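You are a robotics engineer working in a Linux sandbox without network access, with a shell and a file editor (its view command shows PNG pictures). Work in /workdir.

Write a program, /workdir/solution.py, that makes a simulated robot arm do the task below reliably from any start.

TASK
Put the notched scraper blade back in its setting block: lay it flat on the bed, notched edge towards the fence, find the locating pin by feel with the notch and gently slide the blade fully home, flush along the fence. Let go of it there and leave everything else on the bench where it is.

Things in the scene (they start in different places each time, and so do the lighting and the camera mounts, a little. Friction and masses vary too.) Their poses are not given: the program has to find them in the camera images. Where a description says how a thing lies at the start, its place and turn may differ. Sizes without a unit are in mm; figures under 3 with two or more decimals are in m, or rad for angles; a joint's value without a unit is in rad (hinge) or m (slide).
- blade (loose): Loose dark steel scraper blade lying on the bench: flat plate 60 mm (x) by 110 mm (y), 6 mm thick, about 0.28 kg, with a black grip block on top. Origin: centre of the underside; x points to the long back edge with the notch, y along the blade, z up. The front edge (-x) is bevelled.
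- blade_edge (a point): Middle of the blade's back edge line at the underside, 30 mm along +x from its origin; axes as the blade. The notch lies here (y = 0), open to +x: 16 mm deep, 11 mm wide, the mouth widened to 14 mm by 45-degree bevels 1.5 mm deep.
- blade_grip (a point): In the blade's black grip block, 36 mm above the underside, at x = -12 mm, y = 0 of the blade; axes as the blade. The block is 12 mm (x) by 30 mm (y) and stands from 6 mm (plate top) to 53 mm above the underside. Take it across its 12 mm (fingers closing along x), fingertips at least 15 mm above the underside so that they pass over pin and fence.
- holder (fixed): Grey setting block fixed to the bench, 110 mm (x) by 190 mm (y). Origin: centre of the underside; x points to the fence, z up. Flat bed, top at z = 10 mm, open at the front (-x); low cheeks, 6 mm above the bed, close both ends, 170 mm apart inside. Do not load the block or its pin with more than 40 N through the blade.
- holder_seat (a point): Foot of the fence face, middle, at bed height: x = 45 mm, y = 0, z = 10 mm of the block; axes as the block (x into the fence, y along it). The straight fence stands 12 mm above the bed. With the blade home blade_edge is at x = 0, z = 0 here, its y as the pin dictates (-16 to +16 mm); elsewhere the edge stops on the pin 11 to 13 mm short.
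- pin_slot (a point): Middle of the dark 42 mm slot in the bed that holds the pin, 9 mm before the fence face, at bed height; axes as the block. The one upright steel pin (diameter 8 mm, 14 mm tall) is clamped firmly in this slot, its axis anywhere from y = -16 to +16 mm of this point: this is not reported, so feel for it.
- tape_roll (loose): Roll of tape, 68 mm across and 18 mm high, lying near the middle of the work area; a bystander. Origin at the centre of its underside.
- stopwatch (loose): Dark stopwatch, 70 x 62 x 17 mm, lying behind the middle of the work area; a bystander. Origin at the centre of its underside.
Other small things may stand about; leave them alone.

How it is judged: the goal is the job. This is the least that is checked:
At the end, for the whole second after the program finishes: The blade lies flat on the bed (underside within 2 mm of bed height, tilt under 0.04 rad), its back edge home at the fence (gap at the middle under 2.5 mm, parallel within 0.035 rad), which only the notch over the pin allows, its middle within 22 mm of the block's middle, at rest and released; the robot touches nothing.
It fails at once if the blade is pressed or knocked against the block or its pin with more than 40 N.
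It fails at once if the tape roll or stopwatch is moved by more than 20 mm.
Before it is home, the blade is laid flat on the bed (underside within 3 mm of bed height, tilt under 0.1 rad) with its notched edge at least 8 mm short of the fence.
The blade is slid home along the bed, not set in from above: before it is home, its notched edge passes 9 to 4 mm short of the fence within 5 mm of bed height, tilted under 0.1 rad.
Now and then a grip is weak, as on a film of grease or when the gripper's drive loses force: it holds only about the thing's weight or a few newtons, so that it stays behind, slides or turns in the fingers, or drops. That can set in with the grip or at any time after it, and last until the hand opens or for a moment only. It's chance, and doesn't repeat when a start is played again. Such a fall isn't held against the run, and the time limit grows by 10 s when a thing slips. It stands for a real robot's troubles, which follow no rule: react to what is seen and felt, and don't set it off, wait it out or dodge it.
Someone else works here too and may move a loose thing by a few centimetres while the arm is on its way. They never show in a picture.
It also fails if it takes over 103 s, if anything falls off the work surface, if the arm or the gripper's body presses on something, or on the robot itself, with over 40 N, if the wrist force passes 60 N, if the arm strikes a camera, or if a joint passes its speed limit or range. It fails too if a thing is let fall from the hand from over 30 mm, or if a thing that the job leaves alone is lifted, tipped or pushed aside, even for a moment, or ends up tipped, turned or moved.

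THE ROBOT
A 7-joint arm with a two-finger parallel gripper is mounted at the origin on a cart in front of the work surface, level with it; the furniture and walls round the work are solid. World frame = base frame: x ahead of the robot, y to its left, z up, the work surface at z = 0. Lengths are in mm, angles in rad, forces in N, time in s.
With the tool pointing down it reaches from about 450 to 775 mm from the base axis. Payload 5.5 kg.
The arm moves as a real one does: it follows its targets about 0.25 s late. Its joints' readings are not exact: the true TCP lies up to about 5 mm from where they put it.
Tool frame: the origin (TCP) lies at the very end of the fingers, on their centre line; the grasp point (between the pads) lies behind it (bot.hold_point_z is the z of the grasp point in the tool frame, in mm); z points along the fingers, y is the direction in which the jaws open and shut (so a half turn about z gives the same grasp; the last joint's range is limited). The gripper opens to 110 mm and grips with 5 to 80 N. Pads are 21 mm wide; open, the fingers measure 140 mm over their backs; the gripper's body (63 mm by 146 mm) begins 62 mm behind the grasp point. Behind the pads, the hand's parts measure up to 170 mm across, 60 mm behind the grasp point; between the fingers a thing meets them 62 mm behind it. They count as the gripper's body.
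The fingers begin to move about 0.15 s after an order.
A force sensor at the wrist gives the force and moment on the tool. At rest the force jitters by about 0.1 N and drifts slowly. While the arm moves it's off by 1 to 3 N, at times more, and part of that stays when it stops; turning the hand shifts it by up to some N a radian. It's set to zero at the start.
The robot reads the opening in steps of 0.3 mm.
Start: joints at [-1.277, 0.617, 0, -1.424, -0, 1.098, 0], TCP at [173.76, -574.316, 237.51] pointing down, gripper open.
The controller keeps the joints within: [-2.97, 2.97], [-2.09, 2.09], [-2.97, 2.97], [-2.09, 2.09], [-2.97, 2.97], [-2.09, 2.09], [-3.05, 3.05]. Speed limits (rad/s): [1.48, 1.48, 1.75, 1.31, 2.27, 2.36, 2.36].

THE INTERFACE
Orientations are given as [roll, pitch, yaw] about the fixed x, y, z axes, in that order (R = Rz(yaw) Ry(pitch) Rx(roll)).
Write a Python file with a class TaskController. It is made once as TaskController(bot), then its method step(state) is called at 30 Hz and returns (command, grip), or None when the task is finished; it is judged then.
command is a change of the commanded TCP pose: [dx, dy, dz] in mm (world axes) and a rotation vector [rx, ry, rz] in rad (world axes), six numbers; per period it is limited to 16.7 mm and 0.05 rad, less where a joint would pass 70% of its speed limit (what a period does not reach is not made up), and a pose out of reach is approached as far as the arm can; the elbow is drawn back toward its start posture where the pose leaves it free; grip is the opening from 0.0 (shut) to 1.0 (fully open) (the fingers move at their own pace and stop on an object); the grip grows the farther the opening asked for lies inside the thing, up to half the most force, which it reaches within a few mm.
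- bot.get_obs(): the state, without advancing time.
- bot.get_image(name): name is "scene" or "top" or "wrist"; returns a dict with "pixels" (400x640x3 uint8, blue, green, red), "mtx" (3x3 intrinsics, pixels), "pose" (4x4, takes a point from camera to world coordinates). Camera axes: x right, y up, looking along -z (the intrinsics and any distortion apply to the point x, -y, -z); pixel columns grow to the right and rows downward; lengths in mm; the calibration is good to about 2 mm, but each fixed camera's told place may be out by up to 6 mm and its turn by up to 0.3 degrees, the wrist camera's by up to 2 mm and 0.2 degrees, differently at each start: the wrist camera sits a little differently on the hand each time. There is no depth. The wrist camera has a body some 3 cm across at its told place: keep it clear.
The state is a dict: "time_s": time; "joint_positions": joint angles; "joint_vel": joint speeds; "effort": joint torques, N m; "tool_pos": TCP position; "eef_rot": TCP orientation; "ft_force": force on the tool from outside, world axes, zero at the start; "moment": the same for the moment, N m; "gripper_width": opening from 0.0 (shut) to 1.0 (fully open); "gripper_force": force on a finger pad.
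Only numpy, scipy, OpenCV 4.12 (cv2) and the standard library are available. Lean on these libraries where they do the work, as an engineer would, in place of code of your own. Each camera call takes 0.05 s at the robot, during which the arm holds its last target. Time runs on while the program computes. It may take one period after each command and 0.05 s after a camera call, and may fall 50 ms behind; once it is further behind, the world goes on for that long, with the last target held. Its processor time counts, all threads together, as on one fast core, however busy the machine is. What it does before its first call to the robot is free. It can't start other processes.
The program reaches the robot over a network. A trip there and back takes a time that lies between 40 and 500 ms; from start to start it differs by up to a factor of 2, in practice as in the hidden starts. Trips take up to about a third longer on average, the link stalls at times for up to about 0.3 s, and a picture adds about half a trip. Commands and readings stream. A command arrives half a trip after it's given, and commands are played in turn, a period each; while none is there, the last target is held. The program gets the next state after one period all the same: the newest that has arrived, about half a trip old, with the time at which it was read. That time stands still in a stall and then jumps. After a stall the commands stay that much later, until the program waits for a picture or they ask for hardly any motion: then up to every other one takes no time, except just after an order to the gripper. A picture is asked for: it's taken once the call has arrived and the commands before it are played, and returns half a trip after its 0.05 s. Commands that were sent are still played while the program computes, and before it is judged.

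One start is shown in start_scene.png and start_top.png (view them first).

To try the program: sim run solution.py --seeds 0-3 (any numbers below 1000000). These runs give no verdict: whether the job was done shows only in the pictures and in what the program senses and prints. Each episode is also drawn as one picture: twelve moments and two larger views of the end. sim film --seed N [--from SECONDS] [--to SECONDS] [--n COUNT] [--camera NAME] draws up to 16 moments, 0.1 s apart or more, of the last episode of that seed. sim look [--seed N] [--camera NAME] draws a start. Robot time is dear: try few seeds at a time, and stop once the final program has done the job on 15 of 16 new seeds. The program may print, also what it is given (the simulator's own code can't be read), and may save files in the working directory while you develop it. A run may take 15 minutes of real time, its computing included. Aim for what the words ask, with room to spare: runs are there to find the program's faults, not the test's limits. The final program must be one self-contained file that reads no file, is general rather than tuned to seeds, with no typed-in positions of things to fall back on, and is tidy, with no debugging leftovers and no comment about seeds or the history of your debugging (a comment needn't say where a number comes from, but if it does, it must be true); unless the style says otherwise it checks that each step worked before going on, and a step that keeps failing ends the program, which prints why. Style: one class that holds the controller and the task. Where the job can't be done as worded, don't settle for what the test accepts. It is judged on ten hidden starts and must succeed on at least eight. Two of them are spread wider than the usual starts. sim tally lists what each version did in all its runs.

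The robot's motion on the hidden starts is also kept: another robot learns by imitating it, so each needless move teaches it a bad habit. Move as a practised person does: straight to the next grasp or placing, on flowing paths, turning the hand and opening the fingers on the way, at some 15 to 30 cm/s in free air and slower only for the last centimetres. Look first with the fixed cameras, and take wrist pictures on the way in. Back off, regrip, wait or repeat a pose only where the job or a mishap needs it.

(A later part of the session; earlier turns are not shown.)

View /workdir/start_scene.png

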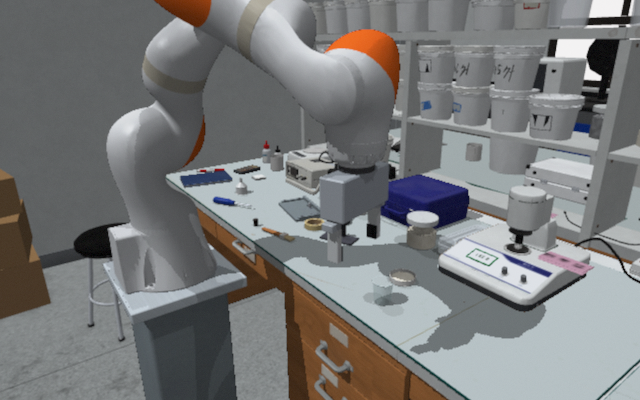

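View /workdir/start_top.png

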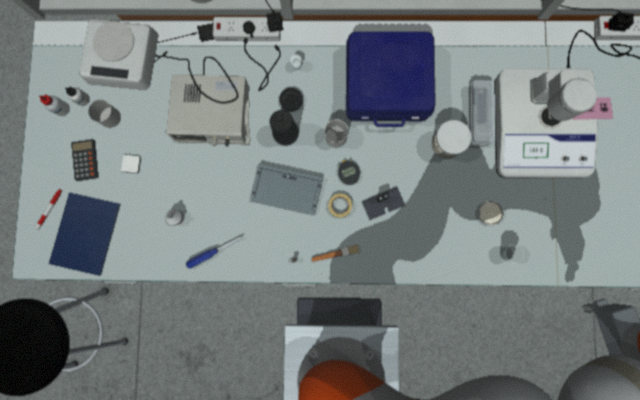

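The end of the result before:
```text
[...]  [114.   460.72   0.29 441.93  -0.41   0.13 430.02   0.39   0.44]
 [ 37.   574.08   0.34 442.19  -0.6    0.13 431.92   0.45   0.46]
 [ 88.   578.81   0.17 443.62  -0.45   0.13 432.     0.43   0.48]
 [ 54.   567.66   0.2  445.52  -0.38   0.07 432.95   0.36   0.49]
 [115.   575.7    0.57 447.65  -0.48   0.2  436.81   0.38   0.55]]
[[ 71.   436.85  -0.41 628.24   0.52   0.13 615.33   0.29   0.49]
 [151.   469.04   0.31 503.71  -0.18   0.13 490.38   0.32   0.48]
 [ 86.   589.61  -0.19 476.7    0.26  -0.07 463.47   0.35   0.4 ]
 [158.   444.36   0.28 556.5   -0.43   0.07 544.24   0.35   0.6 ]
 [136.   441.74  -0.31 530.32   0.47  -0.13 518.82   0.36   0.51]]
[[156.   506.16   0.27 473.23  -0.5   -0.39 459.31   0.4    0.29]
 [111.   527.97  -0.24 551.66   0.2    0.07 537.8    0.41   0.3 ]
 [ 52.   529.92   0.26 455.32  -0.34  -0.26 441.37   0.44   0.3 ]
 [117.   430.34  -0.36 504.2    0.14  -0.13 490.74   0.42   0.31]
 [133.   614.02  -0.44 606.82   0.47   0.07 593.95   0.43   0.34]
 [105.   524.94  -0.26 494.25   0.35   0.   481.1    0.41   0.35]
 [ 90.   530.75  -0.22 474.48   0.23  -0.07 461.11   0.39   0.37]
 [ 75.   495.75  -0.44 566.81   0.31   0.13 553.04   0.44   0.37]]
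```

```bash
cd /workdir; cat > p_head.py <<'E'
"""Put the notched scraper blade back in its setting block.

The top camera finds blade and block roughly; the wrist camera measures them by
fitting edge models.  The blade is laid on the bed, brought against the pin, moved
along it until the notch is felt, and slid home.  Units: mm, rad, N, s.
A pose is [x, y, z, roll, pitch, yaw]; a frame is its 4x4 matrix.
"""
from collections import deque

import cv2
import numpy as np
from scipy.optimize import least_squares
from scipy.spatial.transform import Rotation

DT = 1 / 30

# Shapes.  A box is (low corner, high corner) in the frame of its owner.
PLATE_OUTLINE = [(-30, -55), (30, -55), (30, -7), (28.5, -5.5), (14, -5.5),
                 (14, 5.5), (28.5, 5.5), (30, 7), (30, 55), (-30, 55)]
PLATE_BOXES = [((-30, -55, 0), (-22, 55, 1)), ((-22, -55, 0), (14, 55, 6)),
               ((14, -55, 0), (30, -5.5, 6)), ((14, 5.5, 0), (30, 55, 6))]
GRIP_BOX = ((-18, -15, 6), (-6, 15, 53))
BLADE_BOXES = PLATE_BOXES + [GRIP_BOX]
BLOCK_BOXES = [((-55, -95, 0), (55, 95, 10)), ((45, -95, 10), (55, 95, 22)),
               ((-45, -95, 10), (45, -85, 16)), ((-45, 85, 10), (45, 95, 16))]
FENCE_FACE = ((45, -85, 10), (45.01, 85, 22))
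SLOT = ((32, -21, 10), (40, 21, 10))
SCREWS = [(x, y) for x in (-32, 30) for y in (-90, 90)]
EDGE_X, GRIP_X = 30.0, -12.0                        # in the blade
FENCE_X, BED_Z, PIN_X, PIN_TOP = 45.0, 10.0, 36.0, 24.0   # in the block
PIN_GAP = 13.0          # edge to fence when the edge stands on the pin
E
cat > p_vis.py <<'E'
    # ------------------------------------------------------------- geometry

    @staticmethod
    def _frame(x=0.0, y=0.0, z=0.0, roll=0.0, pitch=0.0, yaw=0.0):
        frame = np.eye(4)
        frame[:3, :3] = Rotation.from_euler("xyz", [roll, pitch, yaw]).as_matrix()
        frame[:3, 3] = x, y, z
        return frame

    @staticmethod
    def _pose(frame):
        return np.r_[frame[:3, 3], Rotation.from_matrix(frame[:3, :3]).as_euler("xyz")]

    @staticmethod
    def _apply(frame, points):
        return np.asarray(points) @ frame[:3, :3].T + frame[:3, 3]

    @staticmethod
    def _wrap(angle, centre=0.0):
        return (angle - centre + np.pi) % (2 * np.pi) - np.pi + centre

    # --------------------------------------------------------------- vision

    @staticmethod
    def _prism_edges(outline, low, high, dark, piece=8.0):
        """Short pieces of the level edges of an upright prism (outline anticlockwise).

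        A row holds: middle, half extent, the normals of the two faces that meet there,
        and whether the prism is darker than what lies around it.
        """
        corners = np.array(outline, float)
        rows = []
        for a, b in zip(corners, np.roll(corners, -1, axis=0)):
            length = np.linalg.norm(b - a)
            count = int(np.ceil(length / piece)) if length > 3 else 0
            normal = ((b - a)[1] / length, -(b - a)[0] / length, 0)
            for k in range(count):
                for z, up in ((low, -1), (high, 1)):
                    rows.append([*(a + (b - a) * (k + 0.5) / count), z,
                                 *((b - a) / count / 2), 0, *normal, 0, 0, up, dark])
        return np.array(rows)

    def _box_edges(self, box, dark, piece=8.0):
        (x0, y0, z0), (x1, y1, z1) = box
        return self._prism_edges([(x0, y0), (x1, y0), (x1, y1), (x0, y1)], z0, z1, dark, piece)

    def _blade_model(self):
        plate = self._prism_edges(PLATE_OUTLINE, 0, 6, True, 5.0)
        plate[:, 2] = np.minimum(plate[:, 2], np.interp(plate[:, 0], [-30, -22], [1, 6]))  # bevel
        return np.vstack([plate, self._box_edges(GRIP_BOX, True, 5.0)])

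    def _block_model(self):
        turns = np.arange(8) * np.pi / 4
        head = 4.8 * np.c_[np.cos(turns), np.sin(turns)]
        face = self._box_edges(FENCE_FACE, False, 12.0)
        return np.vstack([self._box_edges(box, False, 12.0) for box in BLOCK_BOXES]
                         + [face[face[:, 2] > BED_Z], self._box_edges(SLOT, True, 4.0)]
                         + [self._prism_edges(head + at, 16, 16.5, True) for at in SCREWS])

    @staticmethod
    def _prepare(shot):
        shot["colour"] = cv2.GaussianBlur(shot["pixels"].astype(np.float32), (0, 0), 0.7) + 12
        shot["log"] = np.log(cv2.cvtColor(shot["colour"], cv2.COLOR_BGR2GRAY))
        return shot

    @staticmethod
    def _project(shot, points):
        pose = shot["pose"]
        rays = ((points - pose[:3, 3]) @ pose[:3, :3] * [1, -1, -1]) @ shot["mtx"].T
        return rays[..., :2] / np.maximum(rays[..., 2:], 1.0)

    @staticmethod
    def _sample(image, pixels):
        return cv2.remap(image, pixels.astype(np.float32), None, cv2.INTER_LINEAR,
                         borderMode=cv2.BORDER_REPLICATE)

    def _hidden(self, shot, points, frame, boxes, margin):
        """Which points lie behind the boxes, grown by the margin."""
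        inverse = np.linalg.inv(frame)
        eye = self._apply(inverse, shot["pose"][:3, 3])
        rays = self._apply(inverse, points) - eye + 1e-9
        walls = np.array(boxes, float) + np.array([[-margin], [margin]])
        cuts = (walls[:, :, None] - eye) / rays
        enter, leave = cuts.min(1).max(-1), cuts.max(1).min(-1)
        return ((enter < leave) & (enter > 0) & (enter < 1)).any(0)

    def _rectangles(self, shot, size, z, dark, centre, radius, cell, count):
        """Frames of the likeliest level rectangles of a size, by the edges along their sides."""
        n = int(radius / cell)
        corners = np.float32([[0, 0], [2, 0], [2, 2], [0, 2]]) * n
        found = []
        for yaw in np.arange(0, np.pi / 2, np.pi / 48):
            plan = self._frame(*centre, z, yaw=yaw)
            seen = self._project(shot, self._apply(plan, np.c_[(corners - n) * cell, np.zeros(4)]))
            view = cv2.warpPerspective(
                shot["log"], cv2.getPerspectiveTransform(np.float32(seen), corners),
                (2 * n + 1, 2 * n + 1), borderMode=cv2.BORDER_REPLICATE)
            gx, gy = cv2.Sobel(view, -1, 1, 0, scale=0.25), cv2.Sobel(view, -1, 0, 1, scale=0.25)
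            norm = (cv2.magnitude(gx, gy) + (0.2 if dark else 0.06)) ** 2
            gx, gy = (g * (abs(g) if dark else g) / norm for g in (gx, gy))
            sign = -1 if dark else 1
            for turn, sides in ((0, size), (np.pi / 2, size[::-1])):
                a, b = (round(side / 2 / cell) for side in sides)
                ex, ey = cv2.blur(gx, (1, 2 * b + 1)), cv2.blur(gy, (2 * a + 1, 1))
                support = np.stack([sign * ex[b:-b, :-2 * a], ex[b:-b, 2 * a:],
                                    sign * ey[:-2 * b, a:-a], ey[2 * b:, a:-a]])
                score = support.mean(0) + support.min(0)
                for _ in range(count):
                    _, best, _, at = cv2.minMaxLoc(score)
                    cv2.circle(score, at, int(40 / cell), -1, -1)
                    place = self._apply(plan, [(at[0] + a - n) * cell, (at[1] + b - n) * cell, 0])
                    if WORK_RING[0] < np.hypot(*place[:2]) < WORK_RING[1]:
                        found.append((best, place[0], place[1], yaw + turn))
        kept = []
        for _, x, y, yaw in sorted(found, reverse=True):
            if len(kept) < count and all(np.hypot(x - f[0, 3], y - f[1, 3]) > 15 for f in kept):
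                kept.append(self._frame(x, y, yaw=yaw))
        return kept

    def _edge_peaks(self, shot, frame, edges, width):
        """Look for image edges up to `width` pixels either side of each model edge.

        Returns the edges' pixels and outward normals and, per edge and step along the
        normal, the strength (0 to 1) and exact offset of the image edge there.
        """
        def pixels(points):
            return self._project(shot, self._apply(frame, points))

        middle = pixels(edges[:, :3])
        along = pixels(edges[:, :3] + edges[:, 3:6]) - middle
        normal = along[:, ::-1] * [1, -1] / np.linalg.norm(along, axis=1, keepdims=True)
        outward = pixels(edges[:, :3] + edges[:, 6:9] + edges[:, 9:12]) - middle
        normal *= np.sign((normal * outward).sum(1, keepdims=True))
        steps = np.arange(-width - 2, width + 3)
        line = middle[:, None] + steps[:, None] * normal[:, None]
        colour = sum(self._sample(shot["colour"], line + part * along[:, None])
                     for part in np.linspace(-0.8, 0.8, 5))
        slope = (colour[:, 2:] - colour[:, :-2]) @ np.full(3, 1 / 3)
        slope = np.where(edges[:, 12:] > 0, np.maximum(slope, 0), abs(slope))
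        before, here, after = slope[:, :-2], slope[:, 1:-1], slope[:, 2:]
        contrast = (here / colour[:, 2:-2].mean(2)) ** 2
        strength = ((here >= before) & (here > after)) * contrast / (contrast + 0.04 ** 2)
        shift = 0.5 * (after - before) / np.maximum(2 * here - before - after, 1e-6)
        return middle, normal, strength.astype(np.float32), steps[2:-2] + np.clip(shift, -1, 1)

    def _visible(self, shot, frame, model, boxes, covers):
        """The model edges that form an outline in the picture."""
        to_eye = self._apply(np.linalg.inv(frame), shot["pose"][:3, 3]) - model[:, :3]
        edges = model[((to_eye * model[:, 6:9]).sum(1) > 0) != ((to_eye * model[:, 9:12]).sum(1) > 0)]
        points = self._apply(frame, edges[:, :3])
        pixels = self._project(shot, points)
        keep = ((pixels > 3) & (pixels < np.array(shot["log"].shape[::-1]) - 4)).all(1)
        keep &= ~self._hidden(shot, points, frame, boxes, -0.2)
        for cover in covers:
            keep &= ~self._hidden(shot, points, *cover, 1.5)
        return edges[keep]

    def _fit(self, shot, model, boxes, frame, search, slack, covers=()):
        """Fit an edge model; returns its frame and the share of its outline that was seen.

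        `search` is the range tried around the given frame, `slack` the spread expected,
        both as six pose values in the thing's own axes.
        """
        def moved(change):
            step = np.eye(4)
            step[:3, :3], step[:3, 3] = cv2.Rodrigues(change[3:])[0], change[:3]
            return frame @ step

        def measure(change, width):
            edges = self._visible(shot, moved(change), model, boxes, covers)
            if len(edges) < 15:
                return None
            middle, normal, strength, offset = self._edge_peaks(shot, moved(change), edges, width)
            shifts = [self._project(shot, self._apply(moved(change + d), edges[:, :3])) - middle
                      for d in 1e-3 * np.eye(6)]
            return (np.array(shifts) * normal).sum(2).T / 1e-3, strength, offset

        change, search, slack = np.zeros(6), np.array(search, float), np.array(slack) + 1e-6
        while search.any():
            measured = measure(change, 45)
            if measured is None:
                return frame, 0.0
            gain, strength, _ = measured
            grid = np.stack(np.meshgrid(*[np.linspace(-s, s, 9 if s else 1) for s in search]), -1)
            grid = grid.reshape(-1, 6)
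            blur = max(1.0, np.percentile(abs(gain) * search, 90, axis=0).max() / 6)
            kernel = np.exp(-0.5 * (np.arange(-20, 21) / blur) ** 2)[None]
            near = np.minimum(cv2.filter2D(strength, -1, kernel, borderType=cv2.BORDER_CONSTANT), 1)
            index = np.clip((grid @ gain.T + 45.5).astype(int), 0, 90)
            change = change + grid[near[np.arange(len(gain)), index].sum(1).argmax()]
            search = search * (0.4 if blur > 1.5 else 0.0)
        for catch in (3.0, 2.0, 1.5, 1.0):
            measured = measure(change, 6)
            if measured is None:
                return frame, 0.0
            gain, strength, offset = measured
            pick = np.arange(len(gain)), (strength * np.exp(-0.5 * (offset / catch) ** 2)).argmax(1)
            strength, offset = strength[pick], offset[pick]
            step = np.zeros(6)
            for _ in range(4):
                weight = np.sqrt(strength) / (1 + ((offset - gain @ step) / catch) ** 2)
                step = np.linalg.lstsq(np.vstack([gain * weight[:, None], np.diag(1 / slack)]),
                                       np.r_[offset * weight, -change / slack], rcond=None)[0]
            change = change + step
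        return moved(change), float(np.mean(strength * np.exp(-0.5 * (offset - gain @ step) ** 2)))

    def _best_fit(self, shot, model, boxes, frames, search, slack, covers=()):
        """The best fit from several first guesses, each tried both ways round."""
        return max((self._fit(shot, model, boxes, frame @ self._frame(yaw=turn), search, slack, covers)
                    for frame in frames for turn in (0, np.pi)),
                   key=lambda fit: fit[1], default=(None, 0.0))

    def _see_pin(self, shot, block):
        """Where along the slot the pin's bright top shows, or None."""
        turns = np.arange(16) * np.pi / 8
        ring = np.c_[np.cos(turns), np.sin(turns), np.zeros(16)]
        places = np.array([(PIN_X + x, y, PIN_TOP) for x in (-1, -0.5, 0, 0.5, 1)
                           for y in np.arange(-18, 18.1, 0.25)])
        inside, outside = (self._sample(shot["log"], self._project(
            shot, self._apply(block, places[:, None] + radius * ring))) for radius in (3.0, 4.6))
        score = np.tanh((inside - outside) / 0.2).mean(1)
        return places[score.argmax()], score.max()
E
(cat p_head.py; echo 'WORK_RING=(350,760)
class V:'; cat p_vis.py) > v.py
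cat > tv.py <<'E'
from v import *
import pickle,time,glob
cv2.setNumThreads(1)
np.set_printoptions(precision=3,suppress=True,linewidth=200)
v=V();BM=v._blade_model();HM=v._block_model()
def top(cam):
    s=v._prepare(cam);o=[]
    for M,B,size,z,dark in((BM,BLADE_BOXES,(60,110),4,True),(HM,BLOCK_BOXES,(110,190),12,False)):
        R=[v._fit(s,M,B,f@v._frame(yaw=t),[0]*6,[9,9,0,0,0,.1]) for f in v._rectangles(s,size,z,dark,(520,0),520,2.5,3) for t in (0,np.pi)]
        k=int(np.argmax([r[1] for r in R]));o.append((R[k][0],k,R[k][1],R[k^1][1],max([r[1] for j,r in enumerate(R) if j//2!=k//2]+[0])))
    return o
if __name__=='__main__':
  o=[]
  t=time.process_time()
  for i,c in enumerate(pickle.load(open('data/cams.pkl','rb'))):
    b,h=top(c);o.append([i,*b[1:],*h[1:],v._pose(h[0])[5]])
  print((time.process_time()-t)/160)
  o=np.array(o);print(o.min(0),o.max(0),sep='\n')
  for a,b in((2,3),(2,4),(6,7),(6,8)):print(o[np.argsort(o[:,a]-o[:,b])[:5]])
E
OMP_NUM_THREADS=1 python3 tv.py
cat > tw.py <<'E'
from tv import *
def draw(s,M,B,F,cov):
    im=cv2.resize(np.clip((s['pixels']/255.)**.7*300,0,255).astype('u1'),None,fx=2.5,fy=2.5,interpolation=cv2.INTER_CUBIC)
    e=v._visible(s,F,M,B,cov)
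    for p in v._project(s,v._apply(F,e[:,:3])): cv2.circle(im,tuple(np.int32(((p+.5)*2.5-.5)*16)),24,(0,0,255),-1,cv2.LINE_AA,4)
    return im[:850,300:1200]
R=[]
for f in sorted(glob.glob('data/p2*')):
    log,ims=pickle.load(open(f,'rb'));b,h=top(ims[0]);print('top',v._pose(b[0]),v._pose(h[0]))
    st=ims[2]['st'];mount=np.linalg.inv(ims[2]['pose'])@v._frame(*st['tool_pos'],*st['eef_rot']);row=[]
    print(v._pose(np.linalg.inv(mount)))
    for k in (1,2,5,6):
        s=v._prepare(ims[k]);w=s['st']['gripper_width']*55
        cov=[(s['pose']@mount,[((-11,w,-75),(11,w+16,0)),((-11,-w-16,-75),(11,-w,0)),((-32,-73,-130),(32,73,-88))])]
        t=time.process_time()
        if k<3:
            F,q=v._best_fit(s,BM,BLADE_BOXES,v._rectangles(s,(60,110),3,True,b[0][:2,3],140,2,2),[5,5,0,0,0,.05],[9,9,5,0,0,.1],cov);a=(BM,BLADE_BOXES)
        else:
            F,q=v._fit(s,HM,BLOCK_BOXES,h[0],[18,18,6,0,0,.04],[20,20,5,.003,.003,.1],cov);a=(HM,BLOCK_BOXES);print(v._see_pin(s,F))
        print(k,v._pose(F),q,time.process_time()-t)
        if k in(2,6):row.append(draw(s,*a,F,cov))
    R.append(np.hstack(row))
cv2.imwrite('m.png',np.vstack(R[:2]))
E
OMP_NUM_THREADS=1 python3 tw.py
```

View /workdir/m.png

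```text
0.2718166511875
[ 0.     0.     0.788  0.651  0.322  0.     0.386  0.265  0.175 -3.055]
[159.      1.      0.957   0.81    0.602   2.      0.731   0.65    0.441   3.141]
[[ 31.      0.      0.821   0.771   0.425   0.      0.674   0.65    0.335  -0.016]
 [ 15.      1.      0.833   0.776   0.424   1.      0.676   0.559   0.324  -0.317]
 [ 46.      0.      0.851   0.793   0.387   0.      0.691   0.527   0.283   0.088]
 [107.      1.      0.86    0.801   0.446   1.      0.629   0.628   0.337  -2.98 ]
 [ 49.      1.      0.848   0.788   0.37    0.      0.656   0.508   0.286   0.084]]
[[109.      0.      0.82    0.738   0.549   1.      0.692   0.564   0.265  -0.119]
 [ 37.      0.      0.88    0.79    0.602   0.      0.675   0.528   0.325   0.143]
 [103.      1.      0.841   0.763   0.548   0.      0.666   0.542   0.287   0.254]
 [  8.      1.      0.886   0.797   0.591   0.      0.704   0.557   0.293   0.202]
 [149.      1.      0.897   0.805   0.594   0.      0.662   0.572   0.294   0.168]]
[[107.      1.      0.86    0.801   0.446   1.      0.629   0.628   0.337  -2.98 ]
 [131.      0.      0.859   0.751   0.405   0.      0.633   0.63    0.246   2.896]
 [ 42.      0.      0.856   0.707   0.39    0.      0.604   0.6     0.234   0.143]
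 [ 96.      0.      0.86    0.767   0.388   1.      0.638   0.632   0.268   3.141]
 [ 44.      0.      0.851   0.727   0.458   0.      0.558   0.543   0.355   0.328]]
[[156.      1.      0.891   0.744   0.405   1.      0.386   0.307   0.327  -0.281]
 [ 23.      0.      0.908   0.774   0.399   1.      0.41    0.32    0.344  -0.285]
 [133.      1.      0.827   0.72    0.405   0.      0.458   0.388   0.37    0.042]
 [141.      1.      0.908   0.72    0.411   0.      0.557   0.514   0.441   2.918]
 [ 86.      0.      0.882   0.75    0.335   1.      0.426   0.367   0.28   -0.066]]
top [ 429.65  -134.022   -0.       0.      -0.       1.219] [538.091 155.894   0.      0.      0.     -0.34 ]
[ -69.251   -8.303 -138.404    2.861    0.      -1.571]
1 [ 420.907 -131.952   -0.508    0.       0.       1.219] 0.9141699653396236 0.04291774800000003
2 [ 420.982 -132.144   -0.367    0.       0.       1.219] 0.9137717865960615 0.04647772399999994
(array([36.  , 13.75, 24.  ]), np.float32(0.76196027))
5 [533.18  159.962  -1.671   0.     -0.     -0.341] 0.6797761254441407 0.02926102399999997
(array([36.  , 13.75, 24.  ]), np.float32(0.78527915))
6 [533.28  160.021  -1.649   0.     -0.     -0.341] 0.6932666520830686 0.029108313999999913
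top [492.867 349.463  -0.      0.     -0.      2.975] [ 384.534 -164.194    0.      -0.      -0.       0.313]
[ -69.243   -8.305 -138.399    2.861    0.      -1.571]
1 [495.371 343.649  -1.946  -0.     -0.      2.967] 0.9010553460965824 0.03687258300000007
2 [495.5   343.512  -1.916   0.     -0.      2.967] 0.8884576340482112 0.04162785800000002
(array([ 36.  , -15.25,  24.  ]), np.float32(0.8814213))
5 [ 387.045 -170.216   -2.121    0.001    0.       0.311] 0.6977055530192761 0.025039598999999857
(array([ 36., -15.,  24.]), np.float32(0.8891295))
6 [ 387.264 -170.288   -1.913    0.001    0.       0.31 ] 0.676811973527056 0.02282064699999986
top [509.533 -91.488  -0.      0.     -0.      1.37 ] [446.018 286.108   0.      0.      0.     -0.283]
[ -69.248   -8.312 -138.393    2.861    0.      -1.571]
1 [515.028 -99.818  -2.245  -0.      0.      1.365] 0.8442222859072677 0.051556818999999976
2 [ 515.128 -100.027   -1.68    -0.       0.       1.366] 0.8290324468925889 0.04957738700000003
(array([35.5,  5. , 24. ]), np.float32(0.8677026))
5 [439.61  291.062  -2.226  -0.     -0.     -0.292] 0.7511472298676785 0.03113938599999999
(array([36.  ,  5.25, 24.  ]), np.float32(0.8716496))
6 [439.736 290.825  -2.296  -0.      0.     -0.291] 0.764287526902144 0.028023862000000177
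```

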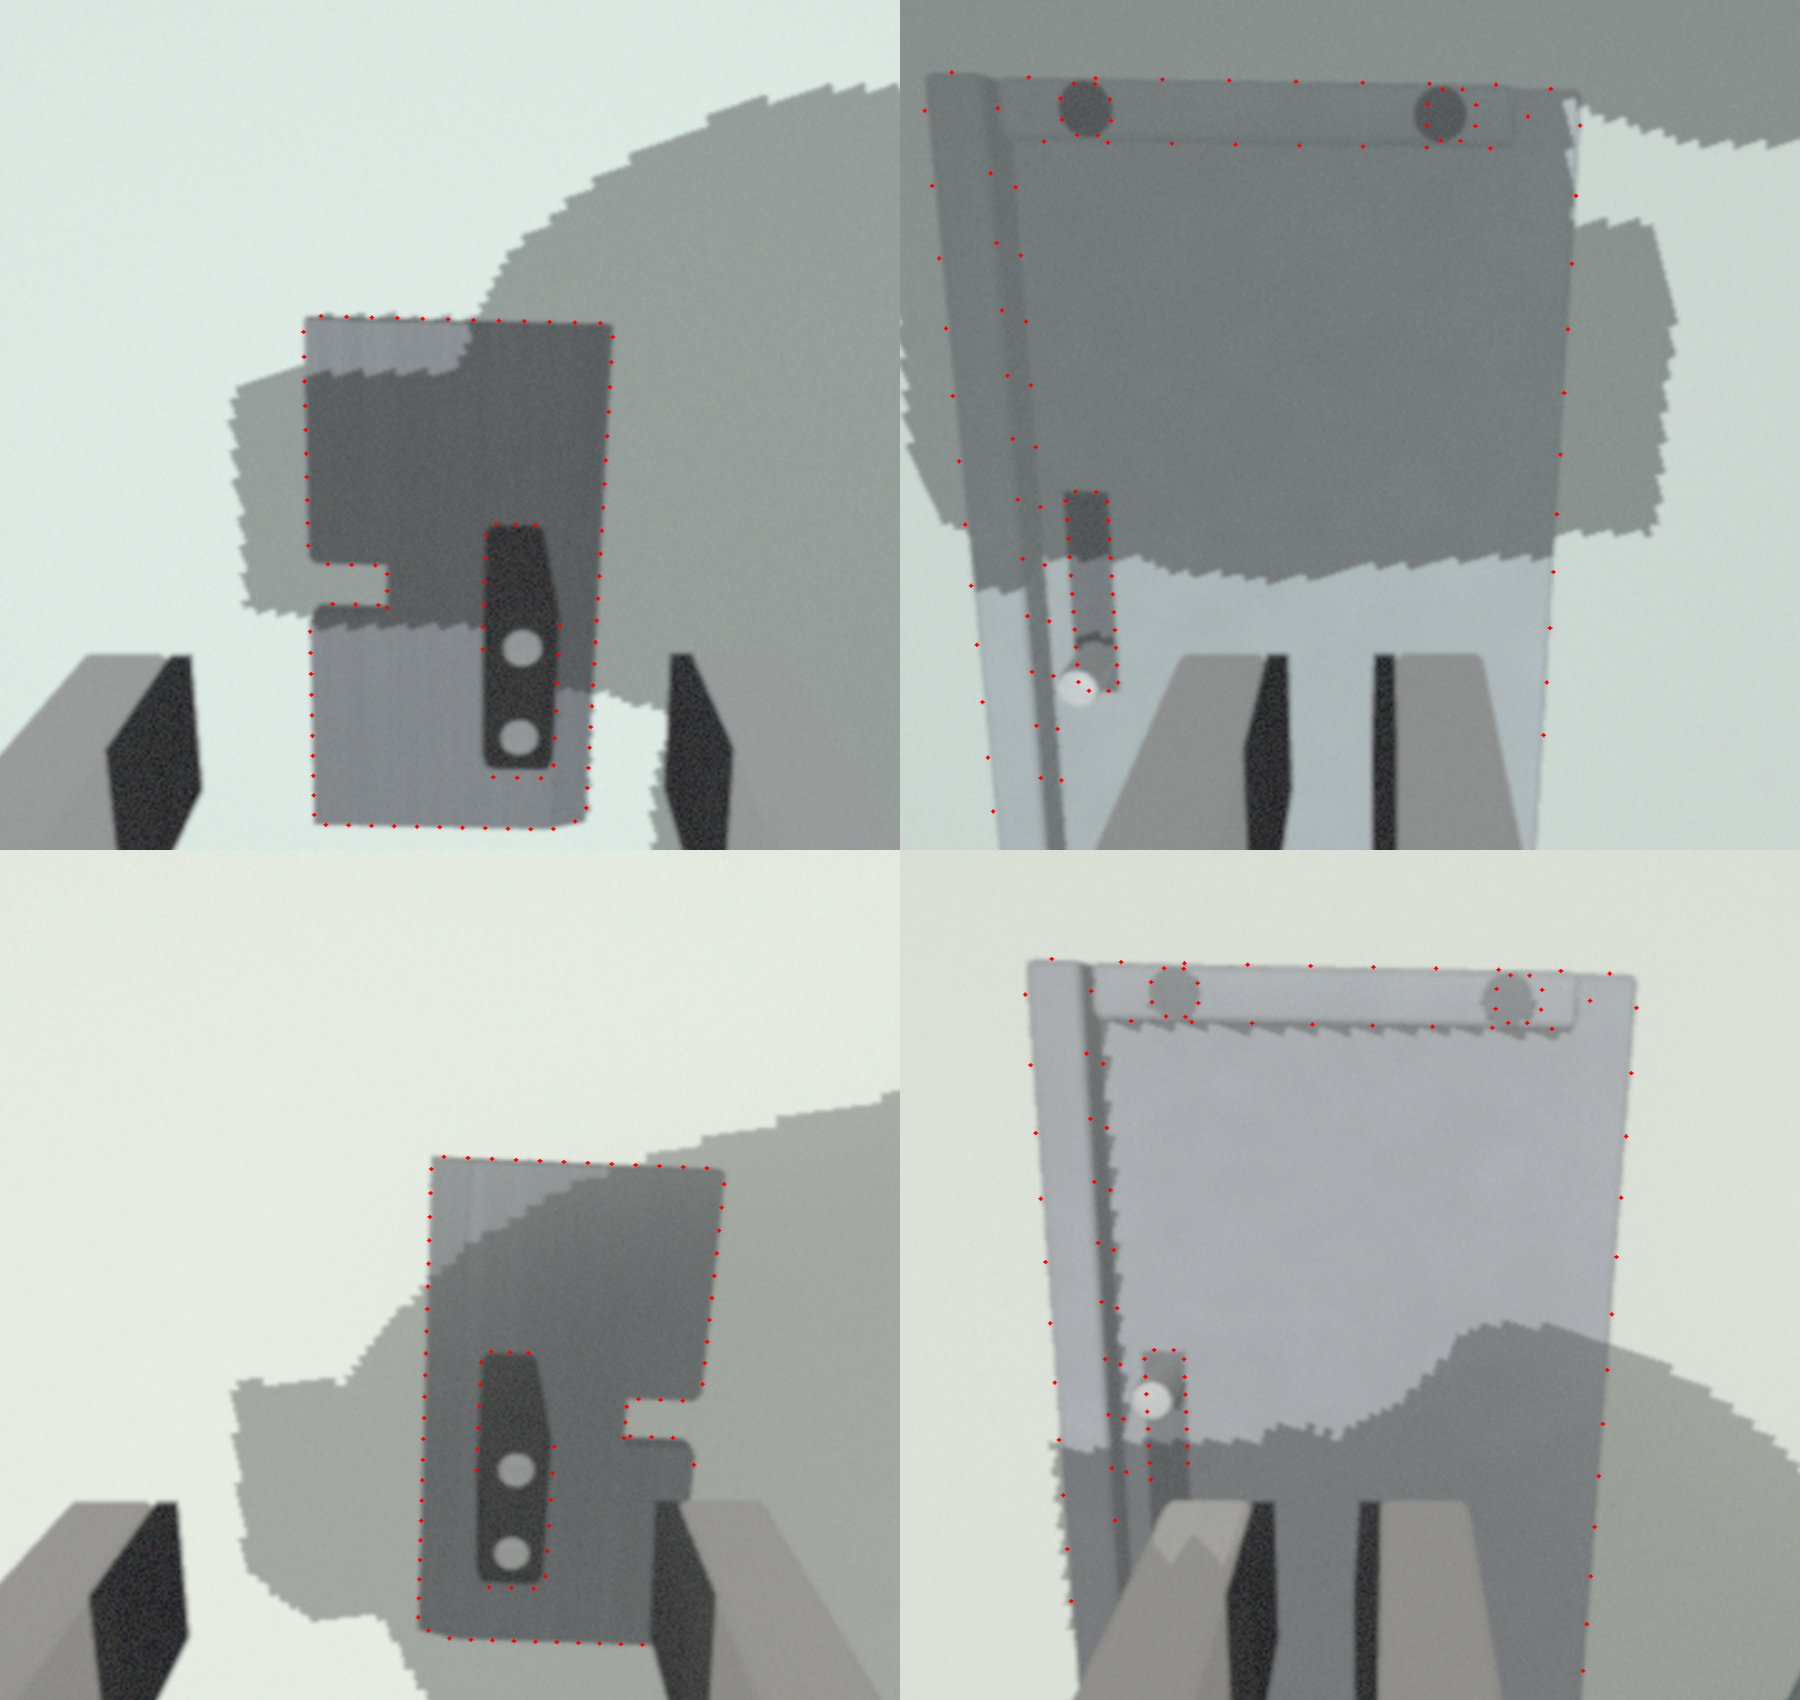

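```bash
cd /workdir; sed -i 's/for x in (-32, 30)/for x in (-30, 30)/; s/((-45, -95, 10), (45, -85, 16)), ((-45, 85/((-44, -95, 10), (45, -85, 16)), ((-44, 85/; s/(-6, 15, 53))/(-6, 15, 52))/' p_head.py
cat >> p_head.py <<'E'
WORK_RING = (340.0, 780.0)      # distances from the base at which things are looked for

# Arm and hand.
FULL_OPENING = 110.0
WRIST_LENGTH = 284.0    # wrist centre to TCP
WRIST_NEAREST = 415.0   # the elbow does not fold further than this
TWIST_RANGE = 2.8       # usable turn of the last joint
SPEED, TURN_SPEED, RAMP = 290.0, 1.3, 0.55

# Handling.
TIP_HEIGHT = 22.0       # fingertips above the blade's underside
HOVER = 56.0            # rise above the grasp for looking and carrying
APPROACH_OPENING, GRIP_OPENING = 56.0, 4.0
LOOK_GAP, LAY_GAP = 33.0, 17.0      # edge to fence when looking and when laying down
BLADE_SEEN, BLOCK_SEEN = 0.5, 0.4   # least share of an outline that a fit must find


class Mishap(Exception):
    """A step went wrong in a way that a fresh grasp may mend."""


class Failure(Exception):
    """The job cannot go on."""


E
cat > p_ctl.py <<'E'
class TaskController:
    def __init__(self, bot):
        cv2.setNumThreads(1)
        self.bot = bot
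        self.blade_edges, self.block_edges = self._blade_model(), self._block_model()
        self.state = self.target = self.mount = None
        self.forces = deque(maxlen=4)
        self.opening = FULL_OPENING
        self.stale = 0              # periods since the last fresh reading
        self.blade = self.block = self.pin = None
        self.grasp = None           # tool frame in the blade's frame
        self.holding = False
        self.job = self._job()

    def step(self, state):
        self.stale = self.stale + 1 if self.state and state["time_s"] == self.state["time_s"] else 0
        self.state = state
        if not self.stale:
            self.forces.append(state["ft_force"])
        if self.target is None:
            self.target = np.r_[state["tool_pos"], np.pi, state["eef_rot"][1:]]
        before = self.target
        try:
            next(self.job)
        except StopIteration:
            return None
        except Failure as why:
            print(f"Stopped: {why}")
            return None
        turn = Rotation.from_euler("xyz", self.target[3:]) * Rotation.from_euler("xyz", before[3:]).inv()
        return np.r_[self.target[:3] - before[:3], turn.as_rotvec()], self.opening / FULL_OPENING

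E
cat > p_mot.py <<'E'
    # --------------------------------------------------------------- motion

    def _tool(self):
        return self._frame(*self.state["tool_pos"], *self.state["eef_rot"])

    def _width(self):
        return self.state["gripper_width"] * FULL_OPENING

    def _tool_pose(self, frame):
        """Pose of a downward tool frame, its yaw on the turn that the last joint allows."""
        pose = self._pose(frame)
        pose[3] = self._wrap(pose[3], np.pi)
        pose[5] = self._wrap(pose[5], np.arctan2(pose[1], pose[0]) + np.pi)
        return pose

    @staticmethod
    def _twist(pose):
        """Turn of the last joint, near enough."""
        return np.arctan2(pose[1], pose[0]) + np.pi - pose[5]

    def _tick(self):
        """Send one command, and notice when the blade has left the fingers."""
        yield
        if self.holding and self._width() < 9:
            raise Mishap("the blade slipped out of the fingers")

    def _until(self, condition, patience):
        for _ in range(round(patience / DT)):
            if condition():
                return True
            yield from self._tick()
        return False

    @staticmethod
    def _profile(cruise):
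        """Shares of a move per period, for one that would last `cruise` at full speed."""
        ramp = min(RAMP, np.sqrt(cruise * RAMP))
        steps = np.convolve(np.ones(int(max(cruise, ramp) / DT) + 1), np.hanning(int(ramp / DT) + 3)[1:-1])
        return steps / steps.sum()

    def _move(self, frame, opening=None, upright=False):
        """Move on an arc about the base, setting the fingers on the way.

        An upright move rises before it goes across, or goes across before it sinks,
        with the corner rounded.
        """
        start, goal = (np.r_[np.hypot(*p[:2]), np.arctan2(p[1], p[0]), p[2:]]
                       for p in (self.target, self._tool_pose(frame)))
        across = goal - start
        rise = across[2] if upright else 0.0
        across[2] -= rise
        length = np.linalg.norm(across[:3] * [1, max(start[0], goal[0]), 1])
        turn = max(np.linalg.norm(across[3:]), abs(across[5] - across[1]))
        level = self._profile(max(length / SPEED, turn / TURN_SPEED))
        vertical = self._profile(1.5 * abs(rise) / SPEED)
        lead = int(0.6 * len(vertical))
        count = max(len(level) + lead, len(vertical))
        level = np.pad(level, (lead, count - lead - len(level)))
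        vertical = np.pad(vertical, (0, count - len(vertical)))
        if rise < 0:
            level, vertical = level[::-1], vertical[::-1]
        openings = np.linspace(self.opening, opening or self.opening, count + 1)[1:]
        for done, risen, self.opening in zip(np.cumsum(level), np.cumsum(vertical), openings):
            radius, bearing, z, *angles = start + done * across
            self.target = np.r_[radius * np.cos(bearing), radius * np.sin(bearing), z + risen * rise, angles]
            yield from self._tick()

    def _arrive(self, within):
        near = yield from self._until(
            lambda: np.linalg.norm(self.state["tool_pos"] - self.target[:3]) < within, 2.0)
        if not near:
            raise Mishap("the arm did not arrive")

E
cat > exp_task.py <<'E'
    def _wrist(self):
        shot=self._prepare(self.bot.get_image("wrist")); tool=shot["pose"]@self.mount; w=self._width()/2
        return shot,tool,(tool,[((-11,w,-75),(11,w+16,0)),((-11,-w-16,-75),(11,-w,0)),((-32,-73,-110),(32,73,-74))])
    def _job(self):
        self.mount=np.linalg.inv(self._frame(-69.25,-8.3,-138.4,2.861,0,-1.571))
        s=self._prepare(self.bot.get_image("top"))
        B=(self.blade_edges,BLADE_BOXES);H=(self.block_edges,BLOCK_BOXES);F=self._frame
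        blade,_=self._best_fit(s,*B,self._rectangles(s,(60,110),4,True,(520,0),520,2.5,3),[0]*6,[9,9,0,0,0,.1])
        block,_=self._best_fit(s,*H,self._rectangles(s,(110,190),12,False,(520,0),520,2.5,3),[0]*6,[9,9,0,0,0,.1])
        if block[0,0]<0:block=block@F(yaw=np.pi)
        G=min((F(-12,0,22,np.pi,0,y) for y in(np.pi/2,-np.pi/2)),key=lambda g:abs(self._twist(self._tool_pose(blade@g))))
        yield from self._move(F(z=HOVER)@blade@G,56)
        s,tool,cov=self._wrist()
        blade,q=self._best_fit(s,*B,self._rectangles(s,(60,110),3,True,blade[:2,3],140,2,2),[5,5,0,0,0,.05],[9,9,5,0,0,.1],[cov]);print(self._pose(blade),q)
        yield from self._move(blade@G,30,True)
        yield from self._arrive(8)
        def wait(t,name):
            yield from self._until(lambda:False,t);print(name,self.state['time_s'],np.mean(self.forces,0)@block[:3,:3],self._width(),self.state['gripper_force'])
        for self.opening in (14,11,10,9,8,6,4): yield from wait(.6,self.opening)
        yield from self._move(block@F(15-LOOK_GAP,0,HOVER)@G,None,True)
        yield from self._arrive(20)
        s,tool,cov=self._wrist()
        blade,q=self._fit(s,*B,tool@np.linalg.inv(G),[4,6,6,0,0,0],[5,5,5,.03,.003,.02],[cov]);G=np.linalg.inv(blade)@tool;print(self._pose(G),q)
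        block,q=self._fit(s,*H,block,[18,18,6,0,0,.04],[20,20,5,.003,.003,.1],[cov,(blade,BLADE_BOXES)]);pin=self._see_pin(s,block);print(self._pose(block),q,pin)
        p=np.array([-2,pin[0][1]+8,12.5]);f=lambda:np.mean(self.forces,0)@block[:3,:3]
        yield from self._move(block@F(*p)@G,None,True)
        yield from wait(1,'above')
        def creep(d,n,lim):
            f0=f()
            for _ in range(int(n/DT)):
                if abs(f()-f0).max()>lim:break
                p[:]+=np.array(d)*DT;self.target=self._tool_pose(block@F(*p)@G);yield
            print(p);yield from wait(.9,'crept')
        self.block=block;self.grasp=G
        yield from creep((0,0,-2),3,2)
        yield from creep((2,0,0),3,4)
        yield from creep((0,-4,0),2,15)
        yield from creep((10,0,0),1,5)
        yield from creep((2,0,0),3,4)
        self.opening=30
        yield from wait(.7,'open')
        yield from self._move(F(z=45)@self._tool())
        s,tool,cov=self._wrist()

E
cat > devtail.py <<'E'


import pickle as _pk, time as _tm
np.set_printoptions(precision=3,suppress=True,linewidth=200)
_Base=TaskController
class _Bot:
    def __init__(s,b,o): s.b=b;s.o=o;s.hold_point_z=b.hold_point_z
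    def get_obs(s): return s.b.get_obs()
    def get_image(s,n):
        i=s.b.get_image(n);s.o.ims.append(dict(i,name=n,k=len(s.o.log),st=s.o.state));return i
class TaskController(_Base):
    def __init__(s,bot):
        s.ims=[];s.log=[];super().__init__(_Bot(bot,s))
    def step(s,st):
        r=super().step(st)
        g=s.job;n=[]
        while g is not None and hasattr(g,'gi_code'): n.append(g.gi_code.co_name);g=g.gi_yieldfrom
        s.log.append(dict(st=st,target=s.target,op=s.opening,ph=n,block=s.block,grasp=s.grasp,blade=s.blade,pin=s.pin))
        if r is None:
            f='data/r_%d.pkl'%s.ims[0]['pixels'].sum();_pk.dump((s.log,s.ims),open(f,'wb'));print('LOG',f)
        return r
E
cat > plot.py <<'E'
import sys,pickle,numpy as np,cv2
from v import V
v=V();rows=[]
for f in sys.argv[1:]:
    log,ims=pickle.load(open(f,'rb'));D=[]
    for l in log:
        if l['block'] is None or l['grasp'] is None: continue
        B=np.linalg.inv(l['block']);G=np.linalg.inv(l['grasp']);s=l['st']
        c=(B@v._frame(*l['target'])@G)[:3,3];m=(B@v._frame(*s['tool_pos'],*s['eef_rot'])@G)[:3,3]
        o=np.array([7,l['pin'] or 0,10])
        if m[2]<22 and abs(m[0])<40 and abs(m[1])<40:D.append([s['time_s'],*(c-o),*(m-o),*(B[:3,:3]@s['ft_force']),s['gripper_force']/4])
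    D=np.array(D);row=[]
    for cols in((1,2,3,4,5,6),(7,8,9,10)):
        im=np.full((400,800,3),255,'u1');X=(D[:,0]-D[0,0])/np.ptp(D[:,0])*790
        for y in range(-14,15,2):cv2.line(im,(0,200-14*y),(800,200-14*y),(225,)*3 if y else (150,)*3);cv2.putText(im,str(y),(0,200-14*y),0,.35,0)
        for t in range(int(D[0,0])+1,int(D[-1,0])+1):x=int((t-D[0,0])/np.ptp(D[:,0])*790);cv2.line(im,(x,0),(x,400),(225,)*3);cv2.putText(im,str(t),(x,395),0,.35,0)
        for j,c in enumerate(cols):cv2.polylines(im,[np.int32(np.c_[X,200-14*D[:,c]]*16)],False,[(0,0,255),(0,170,0),(255,0,0),(0,0,110),(0,80,0),(110,0,0)][j],1,cv2.LINE_AA,4)
        row.append(im)
    rows.append(np.hstack(row))
cv2.imwrite('p.png',np.vstack(rows))
cv2.imwrite('m.png',np.vstack([np.hstack([i['pixels'] for i in pickle.load(open(f,'rb'))[1][-3:]]) for f in sys.argv[1:]]))
E
cat p_head.py p_ctl.py exp_task.py p_mot.py p_vis.py devtail.py > probe.py; sim run probe.py --seeds 2-3 | tee out.txt; python3 plot.py $(awk '/LOG/{print $2}' out.txt)
```

View /workdir/p.png

View /workdir/m.png

```text
seed 2: ran (30.0 s, 0.22 s of it while the program computed)
  peaks (forces smoothed over 0.04 s; joint_speed as a share of its limit): {'wrist_N': 32.98, 'joint_speed': 0.49}; upsets: ['blade was moved 19 mm at 2.8 s']
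  printed:
    [515.313 -99.556  -1.271   0.     -0.      1.365] 0.7678822851863094
    14 5.1667 [ 0.137  0.384 -0.061] 14.137737556561085 0.0
    11 5.7667 [-0.216  0.364  1.326] 11.781447963800906 35.110541582107544
    10 6.3583 [-0.036  0.127  1.323] 11.781447963800906 39.99577581882477
    9 6.9667 [ 0.072 -0.043  1.465] 11.781447963800906 39.99550402164459
    8 7.5667 [ 0.083 -0.202  1.539] 11.781447963800906 39.995598793029785
    6 8.1667 [ 0.154 -0.243  1.562] 11.781447963800906 39.995412826538086
    4 8.7667 [ 0.192 -0.417  1.517] 11.781447963800906 39.99568283557892
    [-11.797   0.278  22.819   3.141   0.006   1.573] 0.8043237344950058
    [439.692 290.866  -2.192   0.      0.     -0.291] 0.8621975622086572 (array([36.5 ,  5.25, 24.  ]), np.float32(0.85311025))
    above 14.025 [ 0.106 -0.293 -2.841] 11.781447963800906 39.99678075313568
    [-2.    13.25   9.633]
    crept 16.3667 [-2.938 -3.279 23.238] 11.781447963800906 40.05423903465271
    [ 3.867 13.25   9.633]
    crept 20.2 [-17.549  -0.421  27.797] 11.781447963800906 40.06899297237396
    [3.867 6.05  9.633]
    crept 22.8917 [ 0.434  2.568 16.54 ] 11.781447963800906 40.02142131328583
    [13.867  6.05   9.633]
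    crept 24.8 [-3.634 -0.945 19.958] 11.781447963800906 40.0557017326355
    [16.533  6.05   9.633]
    crept 27.0333 [-17.705  -1.334  27.835] 11.781447963800906 40.085923075675964
    open 27.7333 [ 0.055 -0.954  0.202] 30.10814479638009 0.0
    LOG data/r_89559192.pkl
seed 3: ran (29.92 s, 0.23 s of it while the program computed)
  peaks (forces smoothed over 0.04 s; joint_speed as a share of its limit): {'wrist_N': 21.13, 'joint_speed': 0.37}; upsets: ['blade was moved 25 mm at 3.5 s']
  printed:
    [551.587 225.29   -0.998   0.      0.     -0.614] 0.8696326369092355
    14 6.3333 [-0.186 -0.67   0.444] 14.137737556561085 0.40701135993003845
    11 6.9333 [-1.313 -0.272  2.785] 11.781447963800906 35.09225249290466
    10 7.5333 [-1.023 -0.532  2.77 ] 11.781447963800906 39.965227246284485
    9 8.1333 [-0.808 -0.808  2.812] 11.781447963800906 39.9654883146286
    8 8.7333 [-0.662 -0.945  2.789] 11.781447963800906 39.96569573879242
    6 9.3333 [-0.498 -1.081  2.861] 11.781447963800906 39.96601581573486
    4 9.9333 [-0.442 -1.219  2.973] 11.781447963800906 39.96630549430847
    [-11.585   0.37   21.973  -3.141  -0.004  -1.574] 0.949801361733962
    [ 506.987 -126.956   -1.405    0.       0.       0.053] 0.7157319402124277 (array([ 36., -12.,  24.]), np.float32(0.50663304))
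    above 14.4917 [-0.805 -0.43  -3.49 ] 11.781447963800906 39.969695806503296
    [-2.    -4.    10.833]
    crept 16.2167 [-1.664 -2.848 10.362] 11.781447963800906 39.986279010772705
    [ 3.467 -4.    10.833]
    crept 19.8667 [-12.745  -1.35   14.749] 11.781447963800906 39.99575078487396
    [  3.467 -12.     10.833]
    crept 22.7667 [-0.744  1.21   5.936] 11.781447963800906 39.98854994773865
    [ 13.467 -12.     10.833]
    crept 24.6583 [-2.56  -0.141  5.786] 11.781447963800906 39.991257190704346
    [ 16.467 -12.     10.833]
    crept 27.0667 [-15.41   -1.561  14.097] 11.781447963800906 40.005730390548706
    open 27.7667 [-0.953 -0.533 -0.727] 30.10814479638009 0.0
    LOG data/r_88680355.pkl
seed 2 drawn, picture: /workdir/pics/film_7_2.png
seed 3 drawn, picture: /workdir/pics/film_7_3.png
2 run
```

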